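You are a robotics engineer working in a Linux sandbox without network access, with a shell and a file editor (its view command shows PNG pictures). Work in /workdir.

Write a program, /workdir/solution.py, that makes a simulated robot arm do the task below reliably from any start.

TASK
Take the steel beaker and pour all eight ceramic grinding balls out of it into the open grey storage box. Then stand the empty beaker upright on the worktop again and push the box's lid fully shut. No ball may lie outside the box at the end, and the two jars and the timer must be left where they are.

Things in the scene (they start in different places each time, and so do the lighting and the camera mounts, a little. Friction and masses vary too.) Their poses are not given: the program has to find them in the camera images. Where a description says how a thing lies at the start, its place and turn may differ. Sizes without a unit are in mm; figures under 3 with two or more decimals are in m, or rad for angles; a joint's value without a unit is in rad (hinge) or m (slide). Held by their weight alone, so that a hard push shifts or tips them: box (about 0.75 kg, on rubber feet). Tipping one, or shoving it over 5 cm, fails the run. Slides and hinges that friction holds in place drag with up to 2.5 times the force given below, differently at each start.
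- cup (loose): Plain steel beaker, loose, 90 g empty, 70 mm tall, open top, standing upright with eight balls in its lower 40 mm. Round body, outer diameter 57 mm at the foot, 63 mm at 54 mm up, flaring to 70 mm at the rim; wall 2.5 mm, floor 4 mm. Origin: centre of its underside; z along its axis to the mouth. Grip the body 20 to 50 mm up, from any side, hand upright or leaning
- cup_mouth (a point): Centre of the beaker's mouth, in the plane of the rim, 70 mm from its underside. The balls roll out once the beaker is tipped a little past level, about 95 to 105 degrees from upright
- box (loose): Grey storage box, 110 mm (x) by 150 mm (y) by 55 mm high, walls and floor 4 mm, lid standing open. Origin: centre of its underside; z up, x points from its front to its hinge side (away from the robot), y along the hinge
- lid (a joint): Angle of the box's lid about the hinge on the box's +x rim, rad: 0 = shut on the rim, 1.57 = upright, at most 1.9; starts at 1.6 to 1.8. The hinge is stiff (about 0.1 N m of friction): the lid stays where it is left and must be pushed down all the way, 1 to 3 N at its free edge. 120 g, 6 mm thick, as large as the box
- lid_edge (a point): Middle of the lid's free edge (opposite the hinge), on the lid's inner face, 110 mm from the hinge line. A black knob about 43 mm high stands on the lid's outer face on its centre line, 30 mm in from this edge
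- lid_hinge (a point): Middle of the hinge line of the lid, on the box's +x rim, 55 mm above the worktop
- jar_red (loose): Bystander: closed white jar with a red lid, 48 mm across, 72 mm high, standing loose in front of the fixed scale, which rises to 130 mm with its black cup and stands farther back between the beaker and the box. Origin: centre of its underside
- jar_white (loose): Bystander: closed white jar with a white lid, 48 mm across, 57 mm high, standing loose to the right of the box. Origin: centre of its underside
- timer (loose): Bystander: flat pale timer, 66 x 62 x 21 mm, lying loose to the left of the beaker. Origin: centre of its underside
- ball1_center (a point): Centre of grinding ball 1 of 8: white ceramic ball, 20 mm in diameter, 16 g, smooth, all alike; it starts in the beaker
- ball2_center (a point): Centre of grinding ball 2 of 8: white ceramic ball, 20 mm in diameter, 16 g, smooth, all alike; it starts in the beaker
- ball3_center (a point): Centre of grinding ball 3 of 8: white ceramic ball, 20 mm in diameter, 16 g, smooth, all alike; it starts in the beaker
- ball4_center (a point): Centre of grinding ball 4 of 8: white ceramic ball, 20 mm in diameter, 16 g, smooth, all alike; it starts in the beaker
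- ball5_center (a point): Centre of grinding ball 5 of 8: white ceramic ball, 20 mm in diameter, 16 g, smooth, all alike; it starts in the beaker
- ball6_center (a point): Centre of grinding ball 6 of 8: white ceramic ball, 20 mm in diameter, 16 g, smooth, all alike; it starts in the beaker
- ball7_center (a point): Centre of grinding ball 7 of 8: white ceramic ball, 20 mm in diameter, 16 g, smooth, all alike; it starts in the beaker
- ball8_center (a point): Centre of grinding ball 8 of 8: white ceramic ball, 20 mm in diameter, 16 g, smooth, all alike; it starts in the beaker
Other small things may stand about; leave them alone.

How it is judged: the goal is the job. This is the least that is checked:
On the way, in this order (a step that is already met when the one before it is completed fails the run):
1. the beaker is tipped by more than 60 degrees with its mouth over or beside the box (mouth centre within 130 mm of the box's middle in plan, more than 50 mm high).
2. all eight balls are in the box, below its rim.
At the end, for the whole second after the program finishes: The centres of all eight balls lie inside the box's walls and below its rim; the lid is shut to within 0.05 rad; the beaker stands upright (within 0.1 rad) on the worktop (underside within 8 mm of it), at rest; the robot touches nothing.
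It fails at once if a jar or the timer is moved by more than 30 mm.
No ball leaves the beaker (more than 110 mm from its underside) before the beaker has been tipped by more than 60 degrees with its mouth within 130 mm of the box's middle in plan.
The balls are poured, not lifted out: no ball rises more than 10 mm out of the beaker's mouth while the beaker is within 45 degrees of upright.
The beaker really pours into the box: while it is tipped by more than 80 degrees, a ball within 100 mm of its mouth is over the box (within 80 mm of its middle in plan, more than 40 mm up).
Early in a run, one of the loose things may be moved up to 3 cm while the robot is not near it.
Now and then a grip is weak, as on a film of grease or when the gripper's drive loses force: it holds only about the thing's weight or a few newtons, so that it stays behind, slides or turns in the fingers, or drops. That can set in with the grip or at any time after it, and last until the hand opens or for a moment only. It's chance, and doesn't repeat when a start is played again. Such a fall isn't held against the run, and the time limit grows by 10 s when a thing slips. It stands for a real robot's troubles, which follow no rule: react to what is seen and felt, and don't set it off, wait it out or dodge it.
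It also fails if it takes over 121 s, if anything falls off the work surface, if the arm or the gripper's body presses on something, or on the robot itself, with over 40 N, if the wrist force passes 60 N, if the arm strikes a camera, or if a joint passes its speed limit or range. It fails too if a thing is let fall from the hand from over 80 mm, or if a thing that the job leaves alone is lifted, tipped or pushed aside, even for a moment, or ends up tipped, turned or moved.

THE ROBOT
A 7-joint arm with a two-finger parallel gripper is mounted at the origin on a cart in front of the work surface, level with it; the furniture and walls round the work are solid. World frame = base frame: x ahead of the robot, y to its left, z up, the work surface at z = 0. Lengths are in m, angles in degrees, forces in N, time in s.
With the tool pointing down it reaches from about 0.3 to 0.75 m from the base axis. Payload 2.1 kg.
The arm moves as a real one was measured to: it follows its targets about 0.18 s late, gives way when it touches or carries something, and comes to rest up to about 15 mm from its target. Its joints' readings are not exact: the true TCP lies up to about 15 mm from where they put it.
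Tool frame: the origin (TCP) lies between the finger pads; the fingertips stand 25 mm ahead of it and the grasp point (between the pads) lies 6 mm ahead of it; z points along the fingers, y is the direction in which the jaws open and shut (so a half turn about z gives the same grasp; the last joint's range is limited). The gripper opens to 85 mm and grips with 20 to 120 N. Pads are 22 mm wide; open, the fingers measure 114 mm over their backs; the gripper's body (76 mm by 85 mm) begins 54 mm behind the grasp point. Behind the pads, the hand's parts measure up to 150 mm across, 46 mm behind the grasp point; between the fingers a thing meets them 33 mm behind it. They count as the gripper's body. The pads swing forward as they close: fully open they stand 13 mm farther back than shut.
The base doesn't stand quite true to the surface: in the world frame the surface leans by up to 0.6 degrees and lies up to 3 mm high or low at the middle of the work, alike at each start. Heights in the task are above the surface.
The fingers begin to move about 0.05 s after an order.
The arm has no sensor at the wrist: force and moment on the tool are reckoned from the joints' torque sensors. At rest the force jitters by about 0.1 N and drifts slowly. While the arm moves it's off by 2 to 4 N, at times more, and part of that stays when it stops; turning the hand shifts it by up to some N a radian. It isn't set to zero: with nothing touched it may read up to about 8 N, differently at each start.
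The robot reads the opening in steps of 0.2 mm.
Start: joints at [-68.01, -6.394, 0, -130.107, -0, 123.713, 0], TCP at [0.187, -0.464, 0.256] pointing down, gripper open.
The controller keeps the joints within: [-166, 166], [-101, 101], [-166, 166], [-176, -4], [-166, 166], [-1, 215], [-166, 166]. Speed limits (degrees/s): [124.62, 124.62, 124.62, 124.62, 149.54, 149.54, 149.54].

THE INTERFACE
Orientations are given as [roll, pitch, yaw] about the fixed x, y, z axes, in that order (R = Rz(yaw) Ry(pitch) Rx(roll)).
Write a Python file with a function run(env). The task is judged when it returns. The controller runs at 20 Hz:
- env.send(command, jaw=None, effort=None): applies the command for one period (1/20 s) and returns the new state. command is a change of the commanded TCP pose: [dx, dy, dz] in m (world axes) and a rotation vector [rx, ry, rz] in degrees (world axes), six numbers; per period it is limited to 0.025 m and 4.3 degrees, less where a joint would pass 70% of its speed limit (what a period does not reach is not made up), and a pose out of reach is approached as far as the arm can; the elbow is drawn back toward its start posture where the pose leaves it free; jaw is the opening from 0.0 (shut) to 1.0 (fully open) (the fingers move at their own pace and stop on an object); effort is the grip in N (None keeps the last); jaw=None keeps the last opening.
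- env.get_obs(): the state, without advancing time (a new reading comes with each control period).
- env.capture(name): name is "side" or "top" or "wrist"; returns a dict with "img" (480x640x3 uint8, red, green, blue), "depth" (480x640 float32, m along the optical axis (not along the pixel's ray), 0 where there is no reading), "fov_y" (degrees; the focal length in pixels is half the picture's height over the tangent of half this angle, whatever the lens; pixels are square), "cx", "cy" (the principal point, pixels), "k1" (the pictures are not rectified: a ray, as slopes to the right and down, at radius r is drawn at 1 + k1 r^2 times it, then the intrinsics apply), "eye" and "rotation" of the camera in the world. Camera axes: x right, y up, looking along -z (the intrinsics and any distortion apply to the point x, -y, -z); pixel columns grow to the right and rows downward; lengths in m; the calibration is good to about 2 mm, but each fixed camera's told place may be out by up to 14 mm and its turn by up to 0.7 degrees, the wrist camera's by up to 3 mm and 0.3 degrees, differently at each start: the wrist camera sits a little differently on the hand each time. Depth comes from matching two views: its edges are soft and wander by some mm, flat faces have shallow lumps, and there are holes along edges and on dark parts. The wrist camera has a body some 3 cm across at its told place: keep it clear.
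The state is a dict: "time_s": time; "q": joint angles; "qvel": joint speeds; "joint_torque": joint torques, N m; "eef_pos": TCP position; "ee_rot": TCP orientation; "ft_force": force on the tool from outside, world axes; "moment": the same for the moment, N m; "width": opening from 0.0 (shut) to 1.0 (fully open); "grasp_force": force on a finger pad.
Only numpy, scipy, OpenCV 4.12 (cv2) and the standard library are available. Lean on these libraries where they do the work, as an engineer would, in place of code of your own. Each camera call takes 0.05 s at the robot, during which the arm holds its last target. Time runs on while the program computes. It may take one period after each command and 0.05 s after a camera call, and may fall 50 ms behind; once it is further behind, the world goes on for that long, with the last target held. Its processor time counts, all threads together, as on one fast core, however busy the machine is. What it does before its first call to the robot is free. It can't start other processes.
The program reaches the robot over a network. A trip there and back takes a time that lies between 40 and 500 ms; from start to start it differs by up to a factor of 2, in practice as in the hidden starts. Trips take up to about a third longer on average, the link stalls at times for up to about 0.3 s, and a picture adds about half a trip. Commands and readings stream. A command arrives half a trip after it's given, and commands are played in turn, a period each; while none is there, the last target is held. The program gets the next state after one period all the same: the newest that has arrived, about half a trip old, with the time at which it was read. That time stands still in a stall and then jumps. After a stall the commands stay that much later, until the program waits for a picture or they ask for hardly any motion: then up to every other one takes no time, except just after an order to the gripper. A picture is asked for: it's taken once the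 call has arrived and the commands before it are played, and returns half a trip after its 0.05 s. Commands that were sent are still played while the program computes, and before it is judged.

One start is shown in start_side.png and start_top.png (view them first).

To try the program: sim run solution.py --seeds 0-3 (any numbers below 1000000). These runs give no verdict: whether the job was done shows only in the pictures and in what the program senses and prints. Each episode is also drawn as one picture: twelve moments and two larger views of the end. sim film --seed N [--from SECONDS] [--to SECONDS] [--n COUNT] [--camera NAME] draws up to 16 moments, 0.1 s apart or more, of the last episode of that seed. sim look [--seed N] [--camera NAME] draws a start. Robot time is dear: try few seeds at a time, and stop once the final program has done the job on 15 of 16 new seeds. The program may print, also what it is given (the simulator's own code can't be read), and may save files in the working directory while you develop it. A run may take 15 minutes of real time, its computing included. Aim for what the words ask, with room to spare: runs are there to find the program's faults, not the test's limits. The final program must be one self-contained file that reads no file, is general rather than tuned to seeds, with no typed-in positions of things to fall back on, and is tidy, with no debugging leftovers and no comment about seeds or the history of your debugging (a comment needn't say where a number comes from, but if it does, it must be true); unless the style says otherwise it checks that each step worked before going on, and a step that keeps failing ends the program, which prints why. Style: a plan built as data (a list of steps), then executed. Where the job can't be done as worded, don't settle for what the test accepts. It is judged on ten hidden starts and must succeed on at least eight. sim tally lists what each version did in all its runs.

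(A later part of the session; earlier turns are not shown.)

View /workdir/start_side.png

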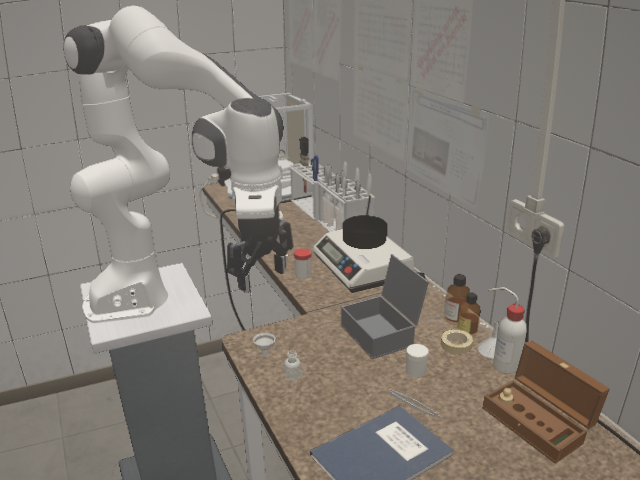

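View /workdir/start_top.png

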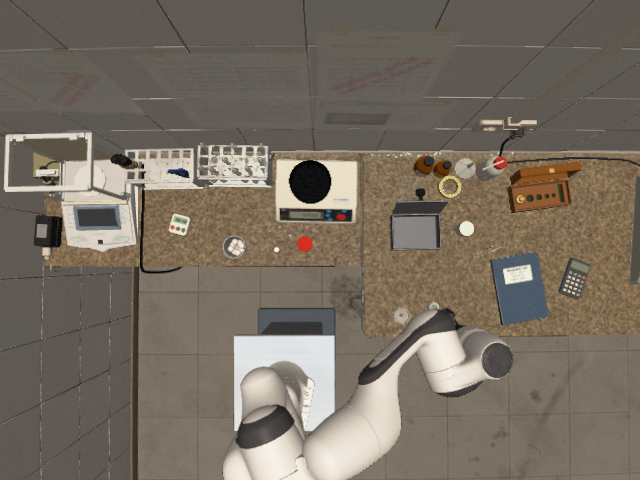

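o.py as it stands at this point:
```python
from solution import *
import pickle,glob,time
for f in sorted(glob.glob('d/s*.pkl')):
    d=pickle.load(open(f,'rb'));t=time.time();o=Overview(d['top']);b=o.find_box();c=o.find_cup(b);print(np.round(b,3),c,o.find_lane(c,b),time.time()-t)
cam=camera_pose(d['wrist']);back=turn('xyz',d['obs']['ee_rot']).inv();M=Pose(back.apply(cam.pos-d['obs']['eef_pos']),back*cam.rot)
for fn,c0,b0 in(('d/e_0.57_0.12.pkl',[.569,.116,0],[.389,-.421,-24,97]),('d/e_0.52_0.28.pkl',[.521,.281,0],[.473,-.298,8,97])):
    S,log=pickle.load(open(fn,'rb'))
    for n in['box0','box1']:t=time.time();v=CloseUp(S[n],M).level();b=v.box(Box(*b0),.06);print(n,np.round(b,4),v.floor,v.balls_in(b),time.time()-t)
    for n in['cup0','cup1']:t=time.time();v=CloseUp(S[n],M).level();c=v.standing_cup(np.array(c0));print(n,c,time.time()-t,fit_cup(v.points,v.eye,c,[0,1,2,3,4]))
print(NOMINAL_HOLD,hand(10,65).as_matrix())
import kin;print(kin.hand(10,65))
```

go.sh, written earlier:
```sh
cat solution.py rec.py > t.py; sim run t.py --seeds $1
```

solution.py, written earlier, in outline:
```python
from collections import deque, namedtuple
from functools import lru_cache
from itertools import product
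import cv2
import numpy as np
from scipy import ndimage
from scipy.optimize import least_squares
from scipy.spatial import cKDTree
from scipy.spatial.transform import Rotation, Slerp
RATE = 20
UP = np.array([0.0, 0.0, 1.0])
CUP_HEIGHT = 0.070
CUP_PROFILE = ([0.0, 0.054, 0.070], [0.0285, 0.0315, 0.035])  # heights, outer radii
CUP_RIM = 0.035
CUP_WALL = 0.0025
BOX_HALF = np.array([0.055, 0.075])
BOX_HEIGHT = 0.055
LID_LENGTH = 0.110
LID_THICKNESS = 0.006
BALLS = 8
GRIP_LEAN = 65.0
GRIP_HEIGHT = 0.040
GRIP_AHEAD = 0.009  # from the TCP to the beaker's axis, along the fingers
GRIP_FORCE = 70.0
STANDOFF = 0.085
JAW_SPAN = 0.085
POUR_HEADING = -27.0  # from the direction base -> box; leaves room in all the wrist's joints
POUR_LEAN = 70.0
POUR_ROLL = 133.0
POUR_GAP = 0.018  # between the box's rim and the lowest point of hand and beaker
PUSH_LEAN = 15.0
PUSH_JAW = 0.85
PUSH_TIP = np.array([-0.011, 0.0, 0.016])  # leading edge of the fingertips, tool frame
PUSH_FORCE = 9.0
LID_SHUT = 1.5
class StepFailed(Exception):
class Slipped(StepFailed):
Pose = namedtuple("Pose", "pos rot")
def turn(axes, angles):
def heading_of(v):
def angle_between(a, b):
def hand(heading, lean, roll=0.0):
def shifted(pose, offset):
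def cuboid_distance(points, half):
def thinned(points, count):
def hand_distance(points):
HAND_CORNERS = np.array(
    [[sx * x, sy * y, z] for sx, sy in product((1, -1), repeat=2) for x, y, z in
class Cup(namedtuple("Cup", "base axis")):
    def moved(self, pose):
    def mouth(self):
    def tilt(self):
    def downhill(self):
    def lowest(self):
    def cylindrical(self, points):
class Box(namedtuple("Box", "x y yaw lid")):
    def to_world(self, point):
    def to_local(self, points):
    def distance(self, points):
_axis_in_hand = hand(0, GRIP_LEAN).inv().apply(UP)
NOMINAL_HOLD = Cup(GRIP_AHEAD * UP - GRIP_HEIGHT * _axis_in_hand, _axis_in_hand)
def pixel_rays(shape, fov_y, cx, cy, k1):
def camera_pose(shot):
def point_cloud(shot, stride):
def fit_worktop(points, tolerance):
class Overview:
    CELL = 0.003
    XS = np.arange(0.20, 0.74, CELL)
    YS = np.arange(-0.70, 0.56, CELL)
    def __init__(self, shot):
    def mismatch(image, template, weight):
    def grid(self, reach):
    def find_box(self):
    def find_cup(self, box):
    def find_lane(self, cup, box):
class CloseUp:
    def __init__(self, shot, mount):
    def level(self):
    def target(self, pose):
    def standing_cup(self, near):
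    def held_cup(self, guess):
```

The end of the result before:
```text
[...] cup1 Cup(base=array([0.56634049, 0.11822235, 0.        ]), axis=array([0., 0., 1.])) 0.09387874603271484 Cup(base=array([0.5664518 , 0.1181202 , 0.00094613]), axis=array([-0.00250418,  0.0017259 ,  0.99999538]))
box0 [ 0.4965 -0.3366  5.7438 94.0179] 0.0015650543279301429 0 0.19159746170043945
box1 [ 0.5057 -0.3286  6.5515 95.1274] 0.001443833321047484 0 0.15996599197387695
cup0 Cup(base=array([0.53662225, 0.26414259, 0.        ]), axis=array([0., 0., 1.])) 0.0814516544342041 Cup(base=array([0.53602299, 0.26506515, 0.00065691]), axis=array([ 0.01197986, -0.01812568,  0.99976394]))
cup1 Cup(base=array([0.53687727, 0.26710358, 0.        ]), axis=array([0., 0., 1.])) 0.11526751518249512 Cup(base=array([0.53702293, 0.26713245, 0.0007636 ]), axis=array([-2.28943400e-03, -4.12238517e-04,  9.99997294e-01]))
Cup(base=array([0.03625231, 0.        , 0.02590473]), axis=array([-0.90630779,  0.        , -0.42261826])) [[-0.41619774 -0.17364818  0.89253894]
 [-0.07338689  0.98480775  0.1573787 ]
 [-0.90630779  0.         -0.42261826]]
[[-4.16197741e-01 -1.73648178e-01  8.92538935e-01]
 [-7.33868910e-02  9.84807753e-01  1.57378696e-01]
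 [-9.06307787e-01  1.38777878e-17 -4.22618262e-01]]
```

```bash
cd /workdir; sh go.sh 0
```

```text
seed 0: ran (69.67 s, 0.34 s of it while the program computed)
  peaks (forces smoothed over 0.04 s; joint_speed as a share of its limit): {'wrist_N': 12.15, 'joint_speed': 0.52}
  printed:
    tag 3878
    [  0.0 s] beaker near [0.569 0.116], box near [  0.392  -0.421 -25.   ]
    [  5.8 s] beaker at [0.566 0.116], gripped toward -48 deg with 8 mm of room
    [ 14.3 s] hold: slid 2.8 mm, turned 0.6 deg, [-2.2 -1.7  0.6] 59.4 75.0 balls True
    [ 16.2 s] hold: slid 0.3 mm, turned 0.3 deg, [-1.9 -1.7  0.6] 59.4 75.1 balls True
    [ 20.8 s] hold: slid 0.4 mm, turned 0.2 deg, [-2.2 -1.7  0.5] 59.4 75.3 balls True
    [ 20.8 s] box at [  0.391  -0.441 -22.341 100.62 ]
    [ 28.1 s] hold: slid 0.2 mm, turned 0.0 deg, [-2.2 -1.5  0.4] 59.4 75.3 balls True
    [ 35.8 s] hold: slid 3.1 mm, turned 5.2 deg, [-3.1 -1.4 -2.6] 59.2 78.3 balls False
    [ 44.5 s] hold: slid 0.6 mm, turned 0.3 deg, [-2.7 -1.7 -2.3] 59.2 78.3 balls False
    [ 49.4 s] beaker stands at [0.568 0.121]
    [ 54.2 s] 8 balls in the box at [  0.379  -0.443 -23.718 100.438]
    [ 65.1 s] pressed 11.2 N, z [ 0.0006 -0.0025 -0.0007], goal [ 0.    -0.    -0.019]
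    [ 67.8 s] lid at [  0.385  -0.448 -24.552   1.396]
    [ 67.8 s] done
seed 0 drawn, picture: /workdir/pics/film_9_0.png
1 run
```

View /workdir/pics/film_9_0.png

```bash
cd /workdir; cat > sh.py <<'E'
import pickle,sys,cv2,numpy as np
log,shots=pickle.load(open(f'd/r_{sys.argv[1]}.pkl','rb'))
ims=[]
for n,t,c in shots[2:]:
    im=cv2.resize(c['img'][...,::-1],(480,360));cv2.putText(im,f'{t:.1f}',(5,20),0,.7,(0,255,255),2);ims.append(im)
while len(ims)%4:ims.append(ims[0]*0)
cv2.imwrite('a.png',np.vstack([np.hstack(ims[i:i+4]) for i in range(0,len(ims),4)]))
E
python3 sh.py 3878; sim film --seed 0 --from 26 --to 36 --n 12 --camera side
```

View /workdir/a.png

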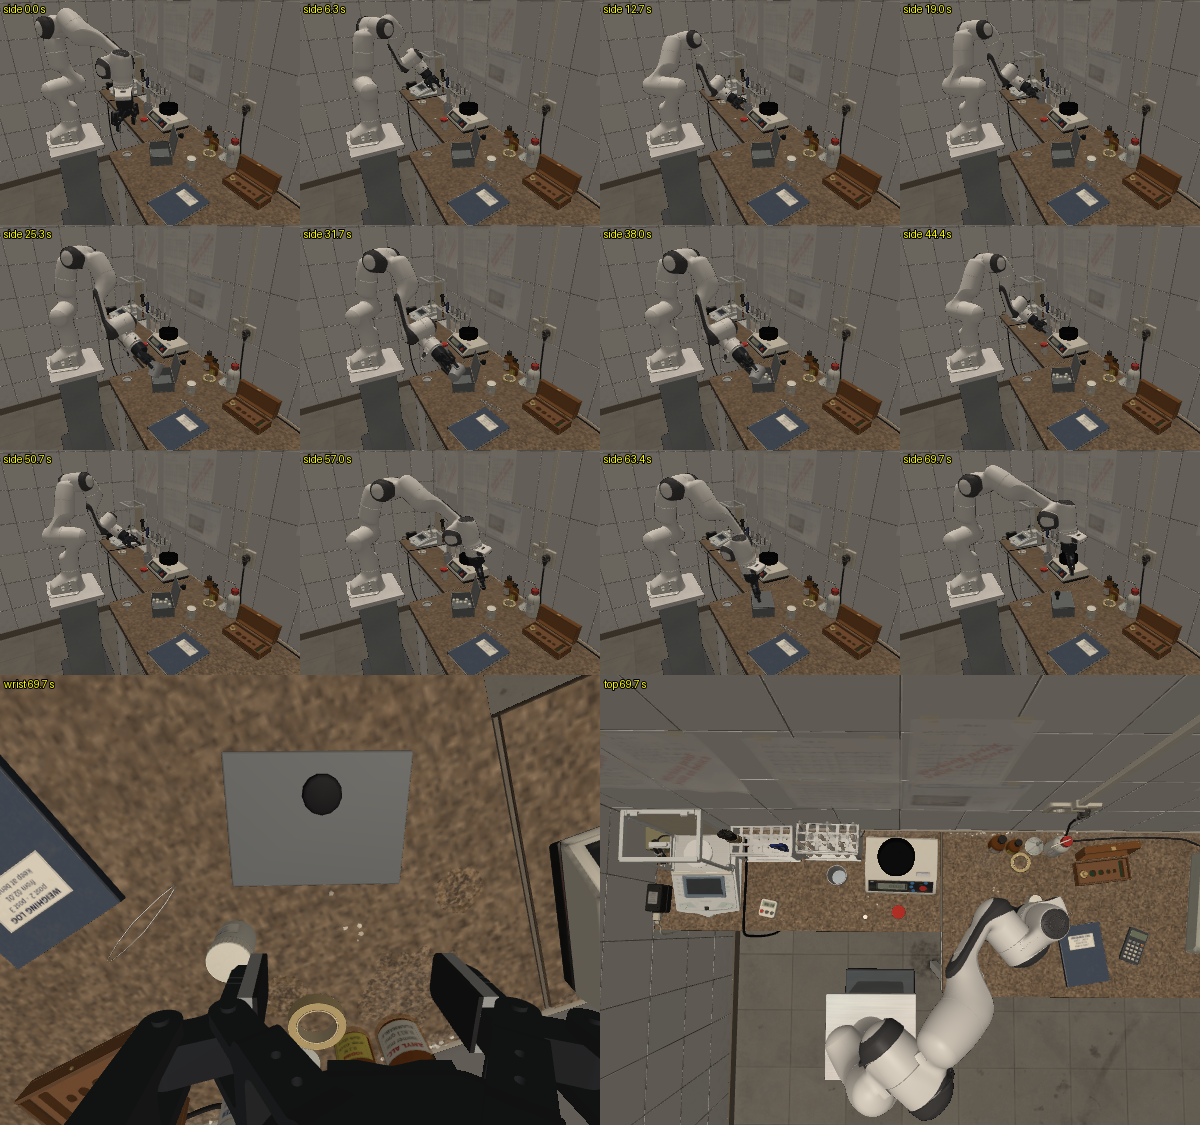

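```text
picture: /workdir/pics/part_0_0.png
```

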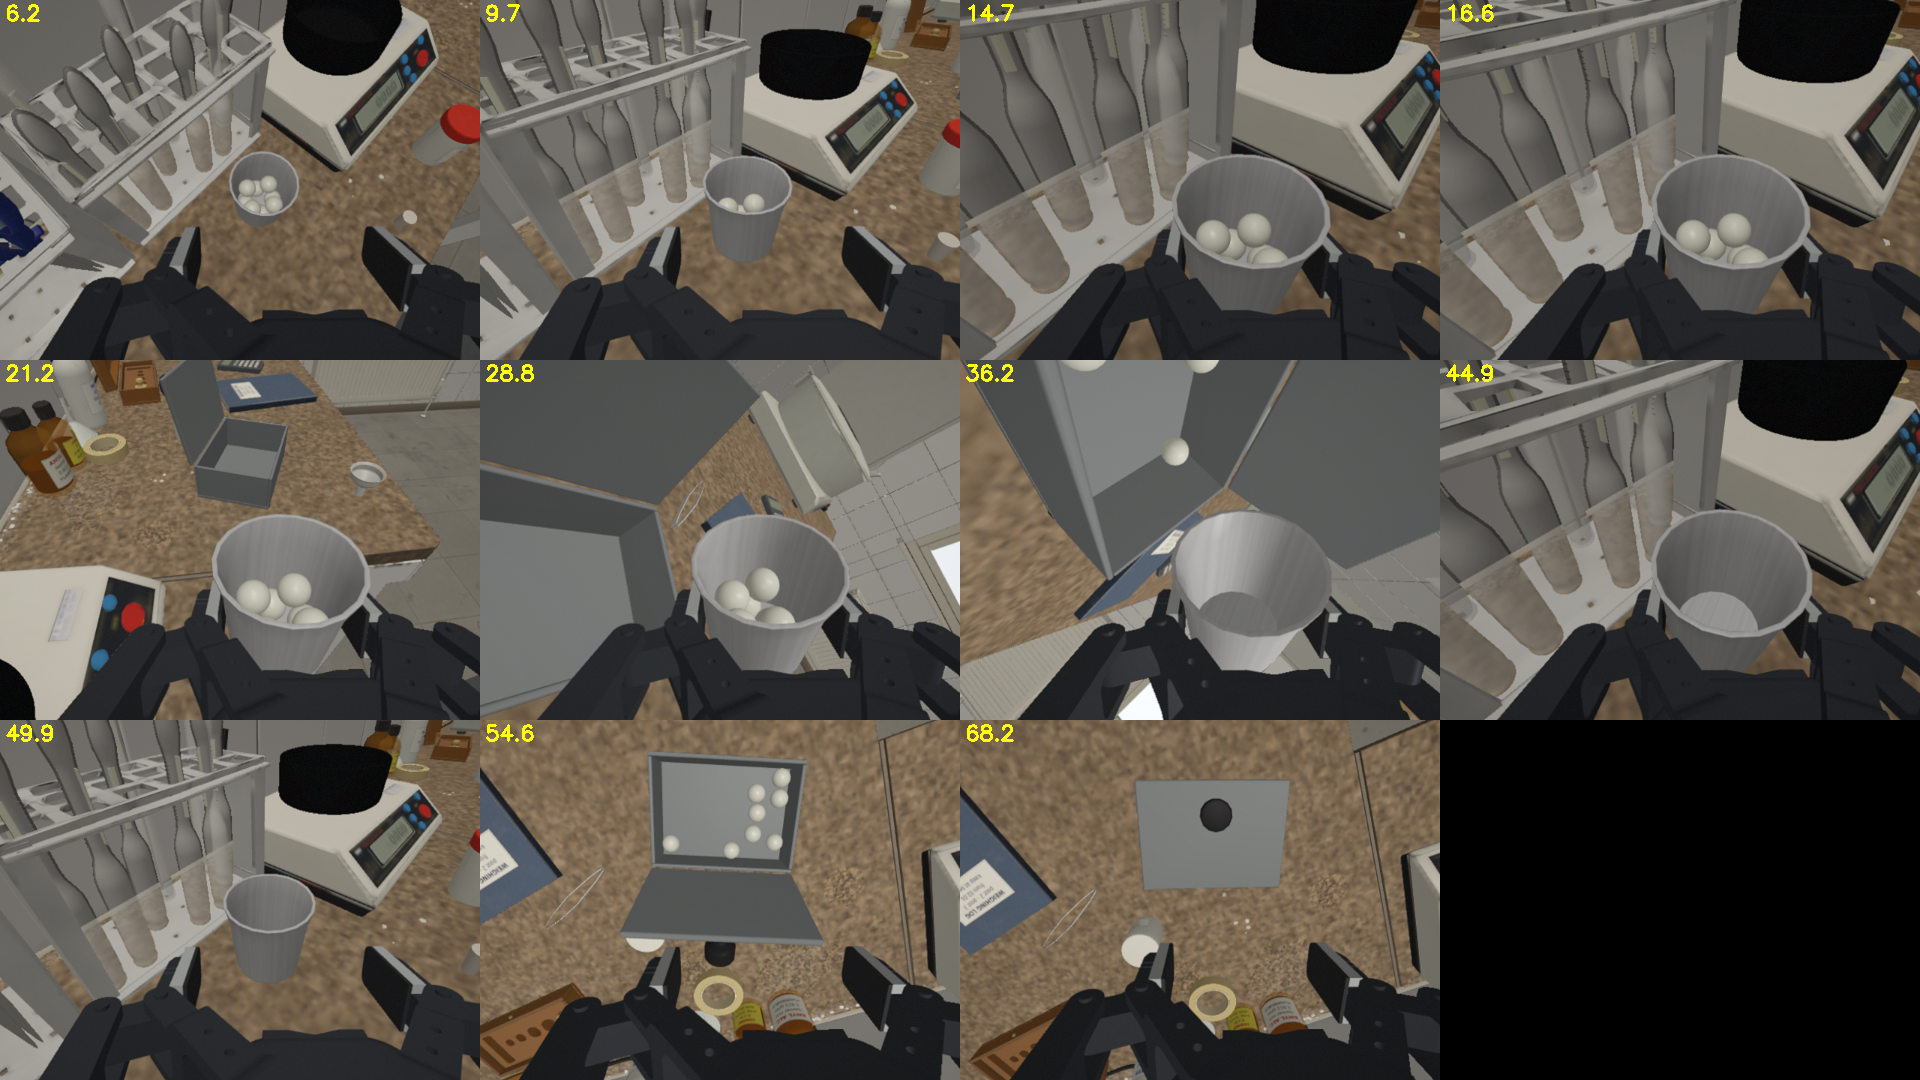

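```bash
cd /workdir; cat > lg.py <<'E'
import pickle,sys,numpy as np
np.set_printoptions(precision=1,suppress=True,linewidth=200)
log,shots=pickle.load(open(f'd/r_{sys.argv[1]}.pkl','rb'))
a,b,st=map(float,sys.argv[2:5])
for o,c,k in log[::int(st)]:
    if a<=o['time_s']<=b: print(f"{o['time_s']:.2f}",o['eef_pos']*1000,o['q'].round(),o['ft_force'],f"w{o['width']*85:.1f} g{o['grasp_force']:.1f}")
E
python3 lg.py 3878 10 68 10
cat > o.py <<'E'
from solution import *
import pickle,glob,time
np.set_printoptions(precision=4,suppress=True,linewidth=200)
def load(tag):
    log,shots=pickle.load(open(f'd/r_{tag}.pkl','rb'));o=log[0][0]
    cam=camera_pose(shots[0][2]);back=turn('xyz',o['ee_rot']).inv();M=Pose(back.apply(cam.pos-o['eef_pos']),back*cam.rot)
    return log,shots,M
if __name__=='__main__':
    log,shots,M=load('3878')
    v=CloseUp(shots[-1][2],M).level();b=Box(.379,-.443,-23.7,0);L=b.to_local(v.points);k=(L[:,2]>.055)&(L[:,2]<.068)&(np.abs(L[:,:2])<[.075,.09]).all(1)
    print(np.percentile(L[k],[.5,99.5],axis=0));k&=(np.abs(L[:,:2])<[.045,.065]).all(1);print(np.linalg.lstsq(np.c_[L[k,:2],np.ones(k.sum())],L[k,2],rcond=None)[0])
    b=Box(.391,-.441,-22.3,100.6)
    for i in(6,7,8):
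        v=CloseUp(shots[i][2],M)
        try:v.level();print(shots[i][1],v.floor,v.lean.as_rotvec(degrees=True),np.array(v.box(b,.02)))
        except Exception as e:print(e)
    v=CloseUp(shots[4][2],M);P=v.in_hand;k=(hand_distance(P)<.025)&(v.bright)&(np.linalg.norm(P-NOMINAL_HOLD.mouth,axis=1)>.06);print(P[k][::max(1,k.sum()//15)])
E
python3 o.py
```

```text
10.06 [510.7 180.4  98.7] [  46.   26.   -5. -128.  -79.  114.  -26.] [-0.2 -6.9  0.8] w85.1 g0.0
10.54 [513.4 174.8  91.6] [  47.   27.   -8. -128.  -79.  116.  -26.] [-0.8 -5.3  0.6] w85.1 g0.0
11.05 [525.3 157.4  67.4] [  48.   30.  -11. -126.  -79.  119.  -26.] [ 0.2 -5.2 -0.7] w85.1 g0.0
11.53 [528.7 158.5  65.8] [  50.   31.  -13. -126.  -79.  120.  -26.] [-1.7 -5.3 -1.6] w85.1 g0.0
12.06 [541.1 144.7  58.7] [  50.   33.  -16. -125.  -80.  123.  -25.] [ 0.7 -5.4 -2.1] w85.1 g0.0
12.55 [555.2 130.9  49.7] [  50.   35.  -18. -124.  -82.  125.  -24.] [ 0.5 -4.4 -0.3] w85.1 g0.0
13.06 [559.8 127.6  46.5] [  50.   36.  -19. -123.  -83.  126.  -24.] [ 1.3 -4.5 -0.1] w85.1 g0.0
13.55 [560.9 126.1  46.1] [  50.   36.  -19. -123.  -83.  127.  -24.] [-0.2 -4.3 -0.1] w85.1 g0.0
14.06 [561.9 125.7  46.4] [  51.   36.  -20. -123.  -83.  127.  -24.] [-0.5 -4.2  0.7] w59.4 g75.0
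14.89 [562.2 125.7  46.4] [  51.   36.  -20. -123.  -83.  127.  -24.] [-0.8 -4.6  0.6] w59.4 g75.0
15.42 [562.5 125.8  46.5] [  51.   36.  -21. -123.  -83.  127.  -24.] [-0.9 -5.  -1.2] w59.4 g75.0
15.90 [564.7 126.5  50.6] [  52.   36.  -21. -123.  -83.  127.  -24.] [-0.6 -4.3 -3.2] w59.4 g75.1
16.82 [567.4 128.6  57. ] [  52.   35.  -21. -123.  -83.  127.  -24.] [-0.5 -3.8 -3.9] w59.4 g75.1
17.32 [570.  128.8  67.5] [  52.   34.  -22. -124.  -83.  127.  -25.] [-0.3 -5.6 -4.7] w59.4 g75.1
17.82 [573.2 123.8 126.2] [  52.   25.  -22. -126.  -81.  125.  -33.] [-1.5 -3.6 -3. ] w59.4 g75.1
18.32 [566.2 118.1 146.8] [  52.   21.  -22. -128.  -81.  123.  -36.] [ 1.3 -5.9 -3.1] w59.4 g75.1
18.81 [541.7 116.8 144.1] [  52.   19.  -21. -132.  -80.  121.  -36.] [ 1.8 -5.  -3.3] w59.4 g75.1
19.31 [450.9 117.3 144.6] [  56.   10.  -16. -144.  -77.  115.  -32.] [-1.7 -3.8 -4.5] w59.4 g75.0
19.80 [423.3  42.5 151.7] [  51.    5.  -17. -148.  -71.  112.  -29.] [-0.1 -4.6 -2.4] w59.4 g75.2
20.32 [413.6 -65.7 155.1] [  39.    4.  -22. -147.  -64.  112.  -30.] [-1.3 -5.  -2.9] w59.4 g75.2
20.80 [ 414.9 -122.9  159.7] [  31.    5.  -24. -143.  -59.  113.  -33.] [-2.1 -3.7 -2.7] w59.4 g75.3
21.78 [ 423.  -123.   152.3] [  28.    8.  -21. -140.  -58.  113.  -34.] [-2.6 -2.5 -2.2] w59.4 g75.3
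22.15 [ 426.  -140.   151.5] [  26.    8.  -20. -141.  -62.  114.  -34.] [-1.5 -2.7 -2.7] w59.4 g75.3
22.77 [ 414.5 -207.4  142.8] [  18.    6.  -22. -149.  -85.  120.  -30.] [-0.5 -2.3 -2.5] w59.4 g75.3
23.27 [ 384.5 -282.8  139.2] [   7.    3.  -25. -155. -111.  125.  -26.] [-2.4 -3.5 -3.5] w59.4 g75.3
23.77 [ 352.4 -347.   137.8] [  -4.    3.  -27. -155. -127.  130.  -30.] [-1.  -5.4 -2.8] w59.4 g75.4
24.06 [ 336.7 -382.7  142.8] [ -10.    3.  -28. -154. -135.  132.  -34.] [ 0.9 -4.7 -5. ] w59.4 g75.3
24.77 [ 319.2 -459.6  144.9] [ -21.    9.  -26. -146. -145.  137.  -43.] [-1.5 -2.3 -1.8] w59.4 g75.4
25.27 [ 325.1 -471.5  138.9] [ -26.   11.  -22. -144. -146.  137.  -48.] [ 0.7 -4.  -2.6] w59.4 g75.3
25.77 [ 323.2 -477.   129.3] [ -30.   13.  -19. -143. -146.  137.  -60.] [ 2.1 -4.   0.6] w59.4 g75.3
26.27 [ 324.1 -477.6  126.2] [ -33.   14.  -16. -143. -146.  136.  -66.] [ 2.7 -4.2 -0.2] w59.4 g75.3
26.77 [ 325.5 -478.8  127.1] [ -35.   14.  -13. -143. -146.  135.  -66.] [ 2.  -5.2 -1.1] w59.4 g75.3
27.27 [ 325.1 -479.2  126.8] [ -38.   14.  -11. -143. -146.  134.  -66.] [ 2.8 -4.8 -1.7] w59.4 g75.3
27.77 [ 322.7 -477.3  124.5] [ -39.   14.   -9. -143. -146.  133.  -66.] [ 2.5 -4.9 -1.9] w59.4 g75.3
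28.97 [ 318.9 -472.4  130.4] [ -42.   12.   -7. -145. -146.  133.  -66.] [ 3.4 -3.7 -2.3] w59.4 g75.3
29.43 [ 319.4 -472.1  130.5] [ -42.   12.   -6. -145. -147.  133.  -66.] [ 3.2 -4.  -2.6] w59.4 g75.3
29.95 [ 321.  -471.1  131.5] [ -42.   12.   -6. -145. -147.  132.  -74.] [ 2.9 -2.2 -2.7] w59.4 g75.3
30.47 [ 320.9 -470.5  125.2] [ -42.   13.   -5. -145. -147.  131.  -86.] [ 6.4 -3.1 -2.8] w59.4 g75.3
30.96 [ 321.2 -469.5  121. ] [ -42.   14.   -5. -145. -147.  130.  -92.] [ 4.7 -3.1 -1.3] w59.4 g75.6
31.43 [ 325.  -470.4  118.9] [ -42.   14.   -5. -145. -147.  130.  -93.] [ 5.5 -3.1 -2.9] w59.4 g75.6
31.82 [ 329.6 -473.   117.2] [ -42.   15.   -5. -144. -147.  130.  -98.] [ 4.6 -2.7 -2.3] w59.4 g75.6
32.43 [ 337.5 -473.7  117.1] [ -42.   16.   -5. -143. -147.  130. -106.] [ 5.  -1.6 -4.3] w59.4 g75.6
32.95 [ 341.1 -472.5  118.5] [ -41.   16.   -5. -143. -145.  129. -113.] [ 2.7 -3.  -2.7] w59.4 g77.4
33.46 [ 344.2 -470.8  120.2] [ -40.   16.   -5. -143. -144.  129. -121.] [ 5.2 -1.4 -3.3] w59.2 g80.3
33.96 [ 346.5 -468.6  120.5] [ -40.   16.   -5. -143. -143.  128. -127.] [ 4.5 -2.2 -3.9] w59.2 g78.3
34.45 [ 348.6 -466.7  120.7] [ -39.   16.   -5. -143. -143.  128. -134.] [ 5.5 -2.9 -4.8] w59.2 g78.3
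34.96 [ 351.4 -464.6  121.4] [ -38.   16.   -5. -143. -142.  128. -141.] [ 6.2 -1.5 -5.2] w59.2 g78.3
35.46 [ 353.  -463.5  121.9] [ -38.   16.   -6. -143. -142.  128. -144.] [ 5.3 -1.8 -6.4] w59.2 g78.3
36.34 [ 353.  -463.7  122.1] [ -38.   16.   -6. -143. -142.  128. -144.] [ 5.2 -2.  -6.1] w59.2 g78.3
36.84 [ 352.7 -463.8  122.1] [ -38.   16.   -6. -143. -142.  128. -144.] [ 5.8 -1.8 -5.6] w59.2 g78.3
37.33 [ 337.9 -474.6  121.9] [ -40.   16.   -5. -143. -142.  128. -124.] [ 5.9 -3.8 -4.4] w59.2 g78.3
37.84 [ 326.8 -480.5  116.2] [ -44.   16.   -3. -143. -144.  129.  -94.] [ 4.9 -3.2 -1.5] w59.2 g78.3
38.35 [ 327.2 -479.6  123.2] [ -48.   14.   -1. -143. -146.  133.  -65.] [ 4.5 -3.9 -0.5] w59.2 g78.3
38.81 [ 351.1 -433.4  130.5] [ -47.   10.    4. -146. -140.  133.  -46.] [ 0.9 -6.6 -1.7] w59.2 g78.3
39.35 [ 380.7 -315.6  139.4] [ -37.    3.   12. -154. -119.  128.  -31.] [-1.6 -3.1 -2.3] w59.2 g78.3
39.84 [ 393.5 -208.9  151.7] [ -24.    1.   20. -153.  -87.  119.  -27.] [-2.7 -2.7 -1.8] w59.2 g78.4
40.33 [ 417.9 -105.   160.7] [ -12.    4.   23. -146.  -68.  111.  -29.] [-1.7 -4.6 -2.9] w59.2 g78.3
40.85 [425.8  14.1 149. ] [   2.    6.   26. -147.  -70.  110.  -29.] [-2.2 -3.7 -1.8] w59.2 g78.3
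41.35 [423.9 106.2 145.7] [  14.    7.   27. -147.  -76.  110.  -29.] [ 1.8 -4.2 -3.2] w59.2 g78.3
41.84 [425.8 114.7 146.9] [  20.    7.   22. -148.  -79.  110.  -29.] [-0.6 -4.  -2.4] w59.2 g78.3
42.34 [475.8 109.  153.2] [  23.   10.   14. -143.  -84.  111.  -29.] [-1.  -6.7 -0.5] w59.2 g78.3
42.84 [551.3 113.  146. ] [  24.   19.    7. -131.  -87.  114.  -33.] [ 1.5 -4.4  0.3] w59.2 g78.4
43.33 [559.2 121.4 140.9] [  28.   20.    4. -129.  -87.  116.  -33.] [ 0.5 -4.7 -0.4] w59.2 g78.3
43.83 [560.1 125.  101.4] [  30.   24.    0. -128.  -87.  120.  -33.] [ 0.3 -5.5 -1.9] w59.2 g78.3
44.33 [562.  127.3  64.1] [  32.   29.   -3. -125.  -86.  123.  -30.] [-0.6 -6.2 -2.9] w59.2 g78.3
45.28 [563.8 128.   63.2] [  36.   30.   -7. -125.  -85.  125.  -28.] [-0.6 -6.8 -3.3] w59.2 g78.4
45.79 [562.6 127.5  59.3] [  38.   30.   -8. -125.  -85.  126.  -27.] [-0.7 -6.4 -2. ] w59.2 g78.3
46.29 [558.8 126.6  47.1] [  40.   32.  -10. -124.  -85.  126.  -24.] [-0.3 -5.9 -2. ] w59.2 g78.3
46.79 [560.5 126.9  46.5] [  42.   33.  -12. -124.  -85.  126.  -24.] [-0.7 -6.4 -1.1] w59.2 g78.3
47.27 [562.  127.1  46.8] [  43.   33.  -14. -124.  -85.  127.  -24.] [-0.9 -5.3 -0.7] w85.1 g0.0
47.78 [563.1 127.5  47.2] [  44.   33.  -15. -124.  -85.  128.  -23.] [-1.1 -6.  -0.9] w85.1 g0.0
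48.29 [561.8 130.2  47.1] [  46.   33.  -16. -124.  -84.  128.  -23.] [-0.4 -6.7 -0.4] w85.1 g0.0
48.76 [548.7 159.1  54.9] [  49.   33.  -16. -124.  -81.  126.  -23.] [ 2.1 -4.6 -0.7] w85.1 g0.0
49.30 [523.8 183.7  88.7] [  55.   29.  -15. -126.  -77.  119.  -23.] [-0.5 -5.4 -0.1] w85.1 g0.0
50.23 [513.3 178.2  95. ] [  56.   27.  -16. -128.  -77.  118.  -25.] [ 1.1 -6.  -0.6] w85.1 g0.0
50.72 [512.3 185.3 129.6] [  55.   20.  -16. -129.  -71.  121.  -34.] [ 0.  -7.  -2.8] w85.1 g0.0
51.22 [503.6 150.2 228. ] [  48.   -0.  -17. -133.  -51.  124.  -60.] [ 1.1 -3.6 -0.5] w85.1 g0.0
51.73 [465.8   2.8 239.1] [  35.  -13.  -24. -141.  -39.  125.  -68.] [ 0.3 -7.6 -3.6] w85.1 g0.0
52.22 [ 421.  -131.9  242.8] [  20.  -19.  -31. -142.  -26.  124.  -77.] [-1.1 -6.2 -5.4] w85.1 g0.0
52.73 [ 406.1 -221.7  248.7] [   7.  -15.  -33. -138.  -15.  124.  -72.] [-3.9 -3.4 -6.4] w85.1 g0.0
53.23 [ 419.6 -310.8  244.8] [  -3.   -3.  -33. -128.   -4.  127.  -58.] [-2.6 -0.6 -3.8] w85.1 g0.0
53.69 [ 432.2 -395.5  239.7] [ -12.    8.  -31. -117.    5.  127.  -43.] [-4.  -2.1 -6. ] w85.1 g0.0
54.23 [ 441.9 -453.3  232.1] [ -21.   16.  -27. -109.   10.  127.  -32.] [-2.   1.5 -3. ] w85.1 g0.0
55.15 [ 446.3 -455.2  231.2] [ -26.   16.  -22. -108.   10.  127.  -31.] [-2.5  3.2 -3.7] w72.3 g0.0
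55.66 [ 462.1 -476.   226.6] [ -31.   17.  -17. -108.   11.  135.  -31.] [-2.   0.9 -4.3] w72.3 g0.0
56.16 [ 470.  -484.4  211.7] [ -35.   18.  -13. -110.   12.  141.  -31.] [-2.7  0.8 -6.1] w72.3 g0.0
56.63 [ 471.5 -482.5  196.5] [ -38.   19.   -9. -111.   12.  144.  -31.] [-2.5  2.  -3.9] w72.3 g0.0
57.15 [ 476.5 -483.4  163.7] [ -40.   22.   -6. -111.   13.  147.  -31.] [-2.6  1.8 -4. ] w72.3 g0.0
57.66 [ 477.6 -483.6  162.9] [ -42.   22.   -4. -111.   13.  148.  -32.] [-2.9  1.7 -3.7] w72.3 g0.0
58.16 [ 477.4 -484.3  163. ] [ -43.   22.   -3. -111.   13.  148.  -32.] [-2.7  2.3 -4.1] w72.3 g0.0
58.66 [ 464.1 -481.9  163. ] [ -45.   21.   -2. -114.   13.  149.  -33.] [ 0.3  1.8 -5.3] w72.3 g0.8
59.17 [ 441.5 -472.4  164.4] [ -47.   17.   -1. -119.   13.  151.  -34.] [ 0.1  2.  -5.5] w72.3 g0.9
59.65 [ 420.2 -463.4  160.4] [ -49.   15.    0. -124.   13.  153.  -35.] [ 0.8  2.9 -3. ] w72.3 g1.1
60.16 [ 398.9 -455.2  147.2] [ -50.   13.    1. -128.   14.  156.  -37.] [ 1.4  1.6 -4.2] w72.3 g1.0
60.67 [ 381.3 -447.7  128.7] [ -52.   13.    2. -132.   15.  159.  -40.] [-0.1 -1.3 -4.6] w72.3 g0.8
61.16 [ 370.5 -442.5  110.7] [ -54.   14.    4. -134.   17.  162.  -42.] [-0.1 -1.5 -3.2] w72.3 g0.9
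61.67 [ 366.5 -440.8   98.1] [ -55.   15.    5. -135.   18.  164.  -43.] [-2.3  1.3 -3.9] w72.3 g0.7
62.15 [ 366.9 -440.2   98. ] [ -56.   15.    6. -135.   18.  164.  -43.] [-1.7  1.8 -4.4] w72.3 g0.5
62.65 [ 366.9 -440.1   97.9] [ -56.   15.    6. -135.   18.  164.  -43.] [-2.4  1.8 -3.7] w72.3 g0.7
63.16 [ 365.8 -439.6   91.9] [ -57.   16.    7. -135.   18.  165.  -43.] [-2.8  1.8 -2.1] w72.3 g0.8
63.66 [ 365.  -439.1   83.8] [ -58.   17.    7. -135.   18.  166.  -43.] [-3.3  1.1 -2.8] w72.3 g0.8
64.17 [ 364.9 -439.1   82.6] [ -58.   17.    8. -135.   18.  166.  -44.] [-5.3  2.7  3.2] w72.3 g3.8
64.66 [ 364.9 -438.9   82.4] [ -59.   17.    9. -135.   18.  167.  -44.] [-6.3  3.3  7.1] w72.3 g5.6
65.15 [ 364.8 -438.9   82.4] [ -60.   17.    9. -135.   18.  167.  -44.] [-6.3  3.2  6.8] w72.3 g5.5
65.57 [ 364.8 -438.9   82.4] [ -60.   17.   10. -135.   18.  167.  -44.] [-6.3  3.3  6.2] w72.3 g5.2
66.16 [ 365.8 -438.7   87.2] [ -60.   17.   10. -135.   17.  166.  -44.] [-1.4  0.5 -6.5] w72.3 g0.0
66.66 [ 369.4 -437.8  139.2] [ -60.   10.   10. -135.   16.  160.  -43.] [-1.   1.1 -6.2] w72.3 g0.0
67.15 [ 368.9 -437.4  146.7] [ -59.    9.    8. -134.   12.  156.  -39.] [-0.8  2.7 -7.6] w72.3 g0.0
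67.67 [ 413.8 -449.9  236.3] [ -54.   10.    6. -115.    3.  131.  -27.] [-0.5  0.5 -5.2] w72.3 g0.0
[[-0.0481 -0.0742  0.0576]
 [ 0.0594  0.0728  0.065 ]]
[-0.0007 -0.0001  0.0629]
21.2333 0.00116936553387041 [-0.3281 -1.8496  0.    ] [  0.3908  -0.4405 -22.3392 100.6247]
28.75 0.0046280837948981125 [ 1.8307 -1.9891  0.    ] [  0.3825  -0.4429 -22.4019 101.7609]
36.175 0.005303463879411947 [-0.7389 -3.3939  0.    ] [  0.3794  -0.4378 -22.4038 103.4359]
[[-0.0147 -0.0538  0.0343]
 [ 0.0094 -0.0645  0.0126]
 [ 0.0159  0.0513  0.0159]
 [-0.0027 -0.0712 -0.0148]
 [ 0.0232  0.0638  0.0195]
 [ 0.0182  0.0793  0.0093]
 [ 0.028  -0.0415  0.0134]
 [ 0.0346 -0.0455  0.0129]
 [ 0.0125  0.0785 -0.0239]
 [ 0.002   0.0713 -0.0387]
 [ 0.0225  0.0435 -0.0197]
 [ 0.0226  0.0509 -0.0246]
 [ 0.0352  0.0419 -0.0171]
 [ 0.0163  0.0358 -0.0385]
 [ 0.0273 -0.0657 -0.0319]
 [ 0.0296  0.036  -0.0327]]
```

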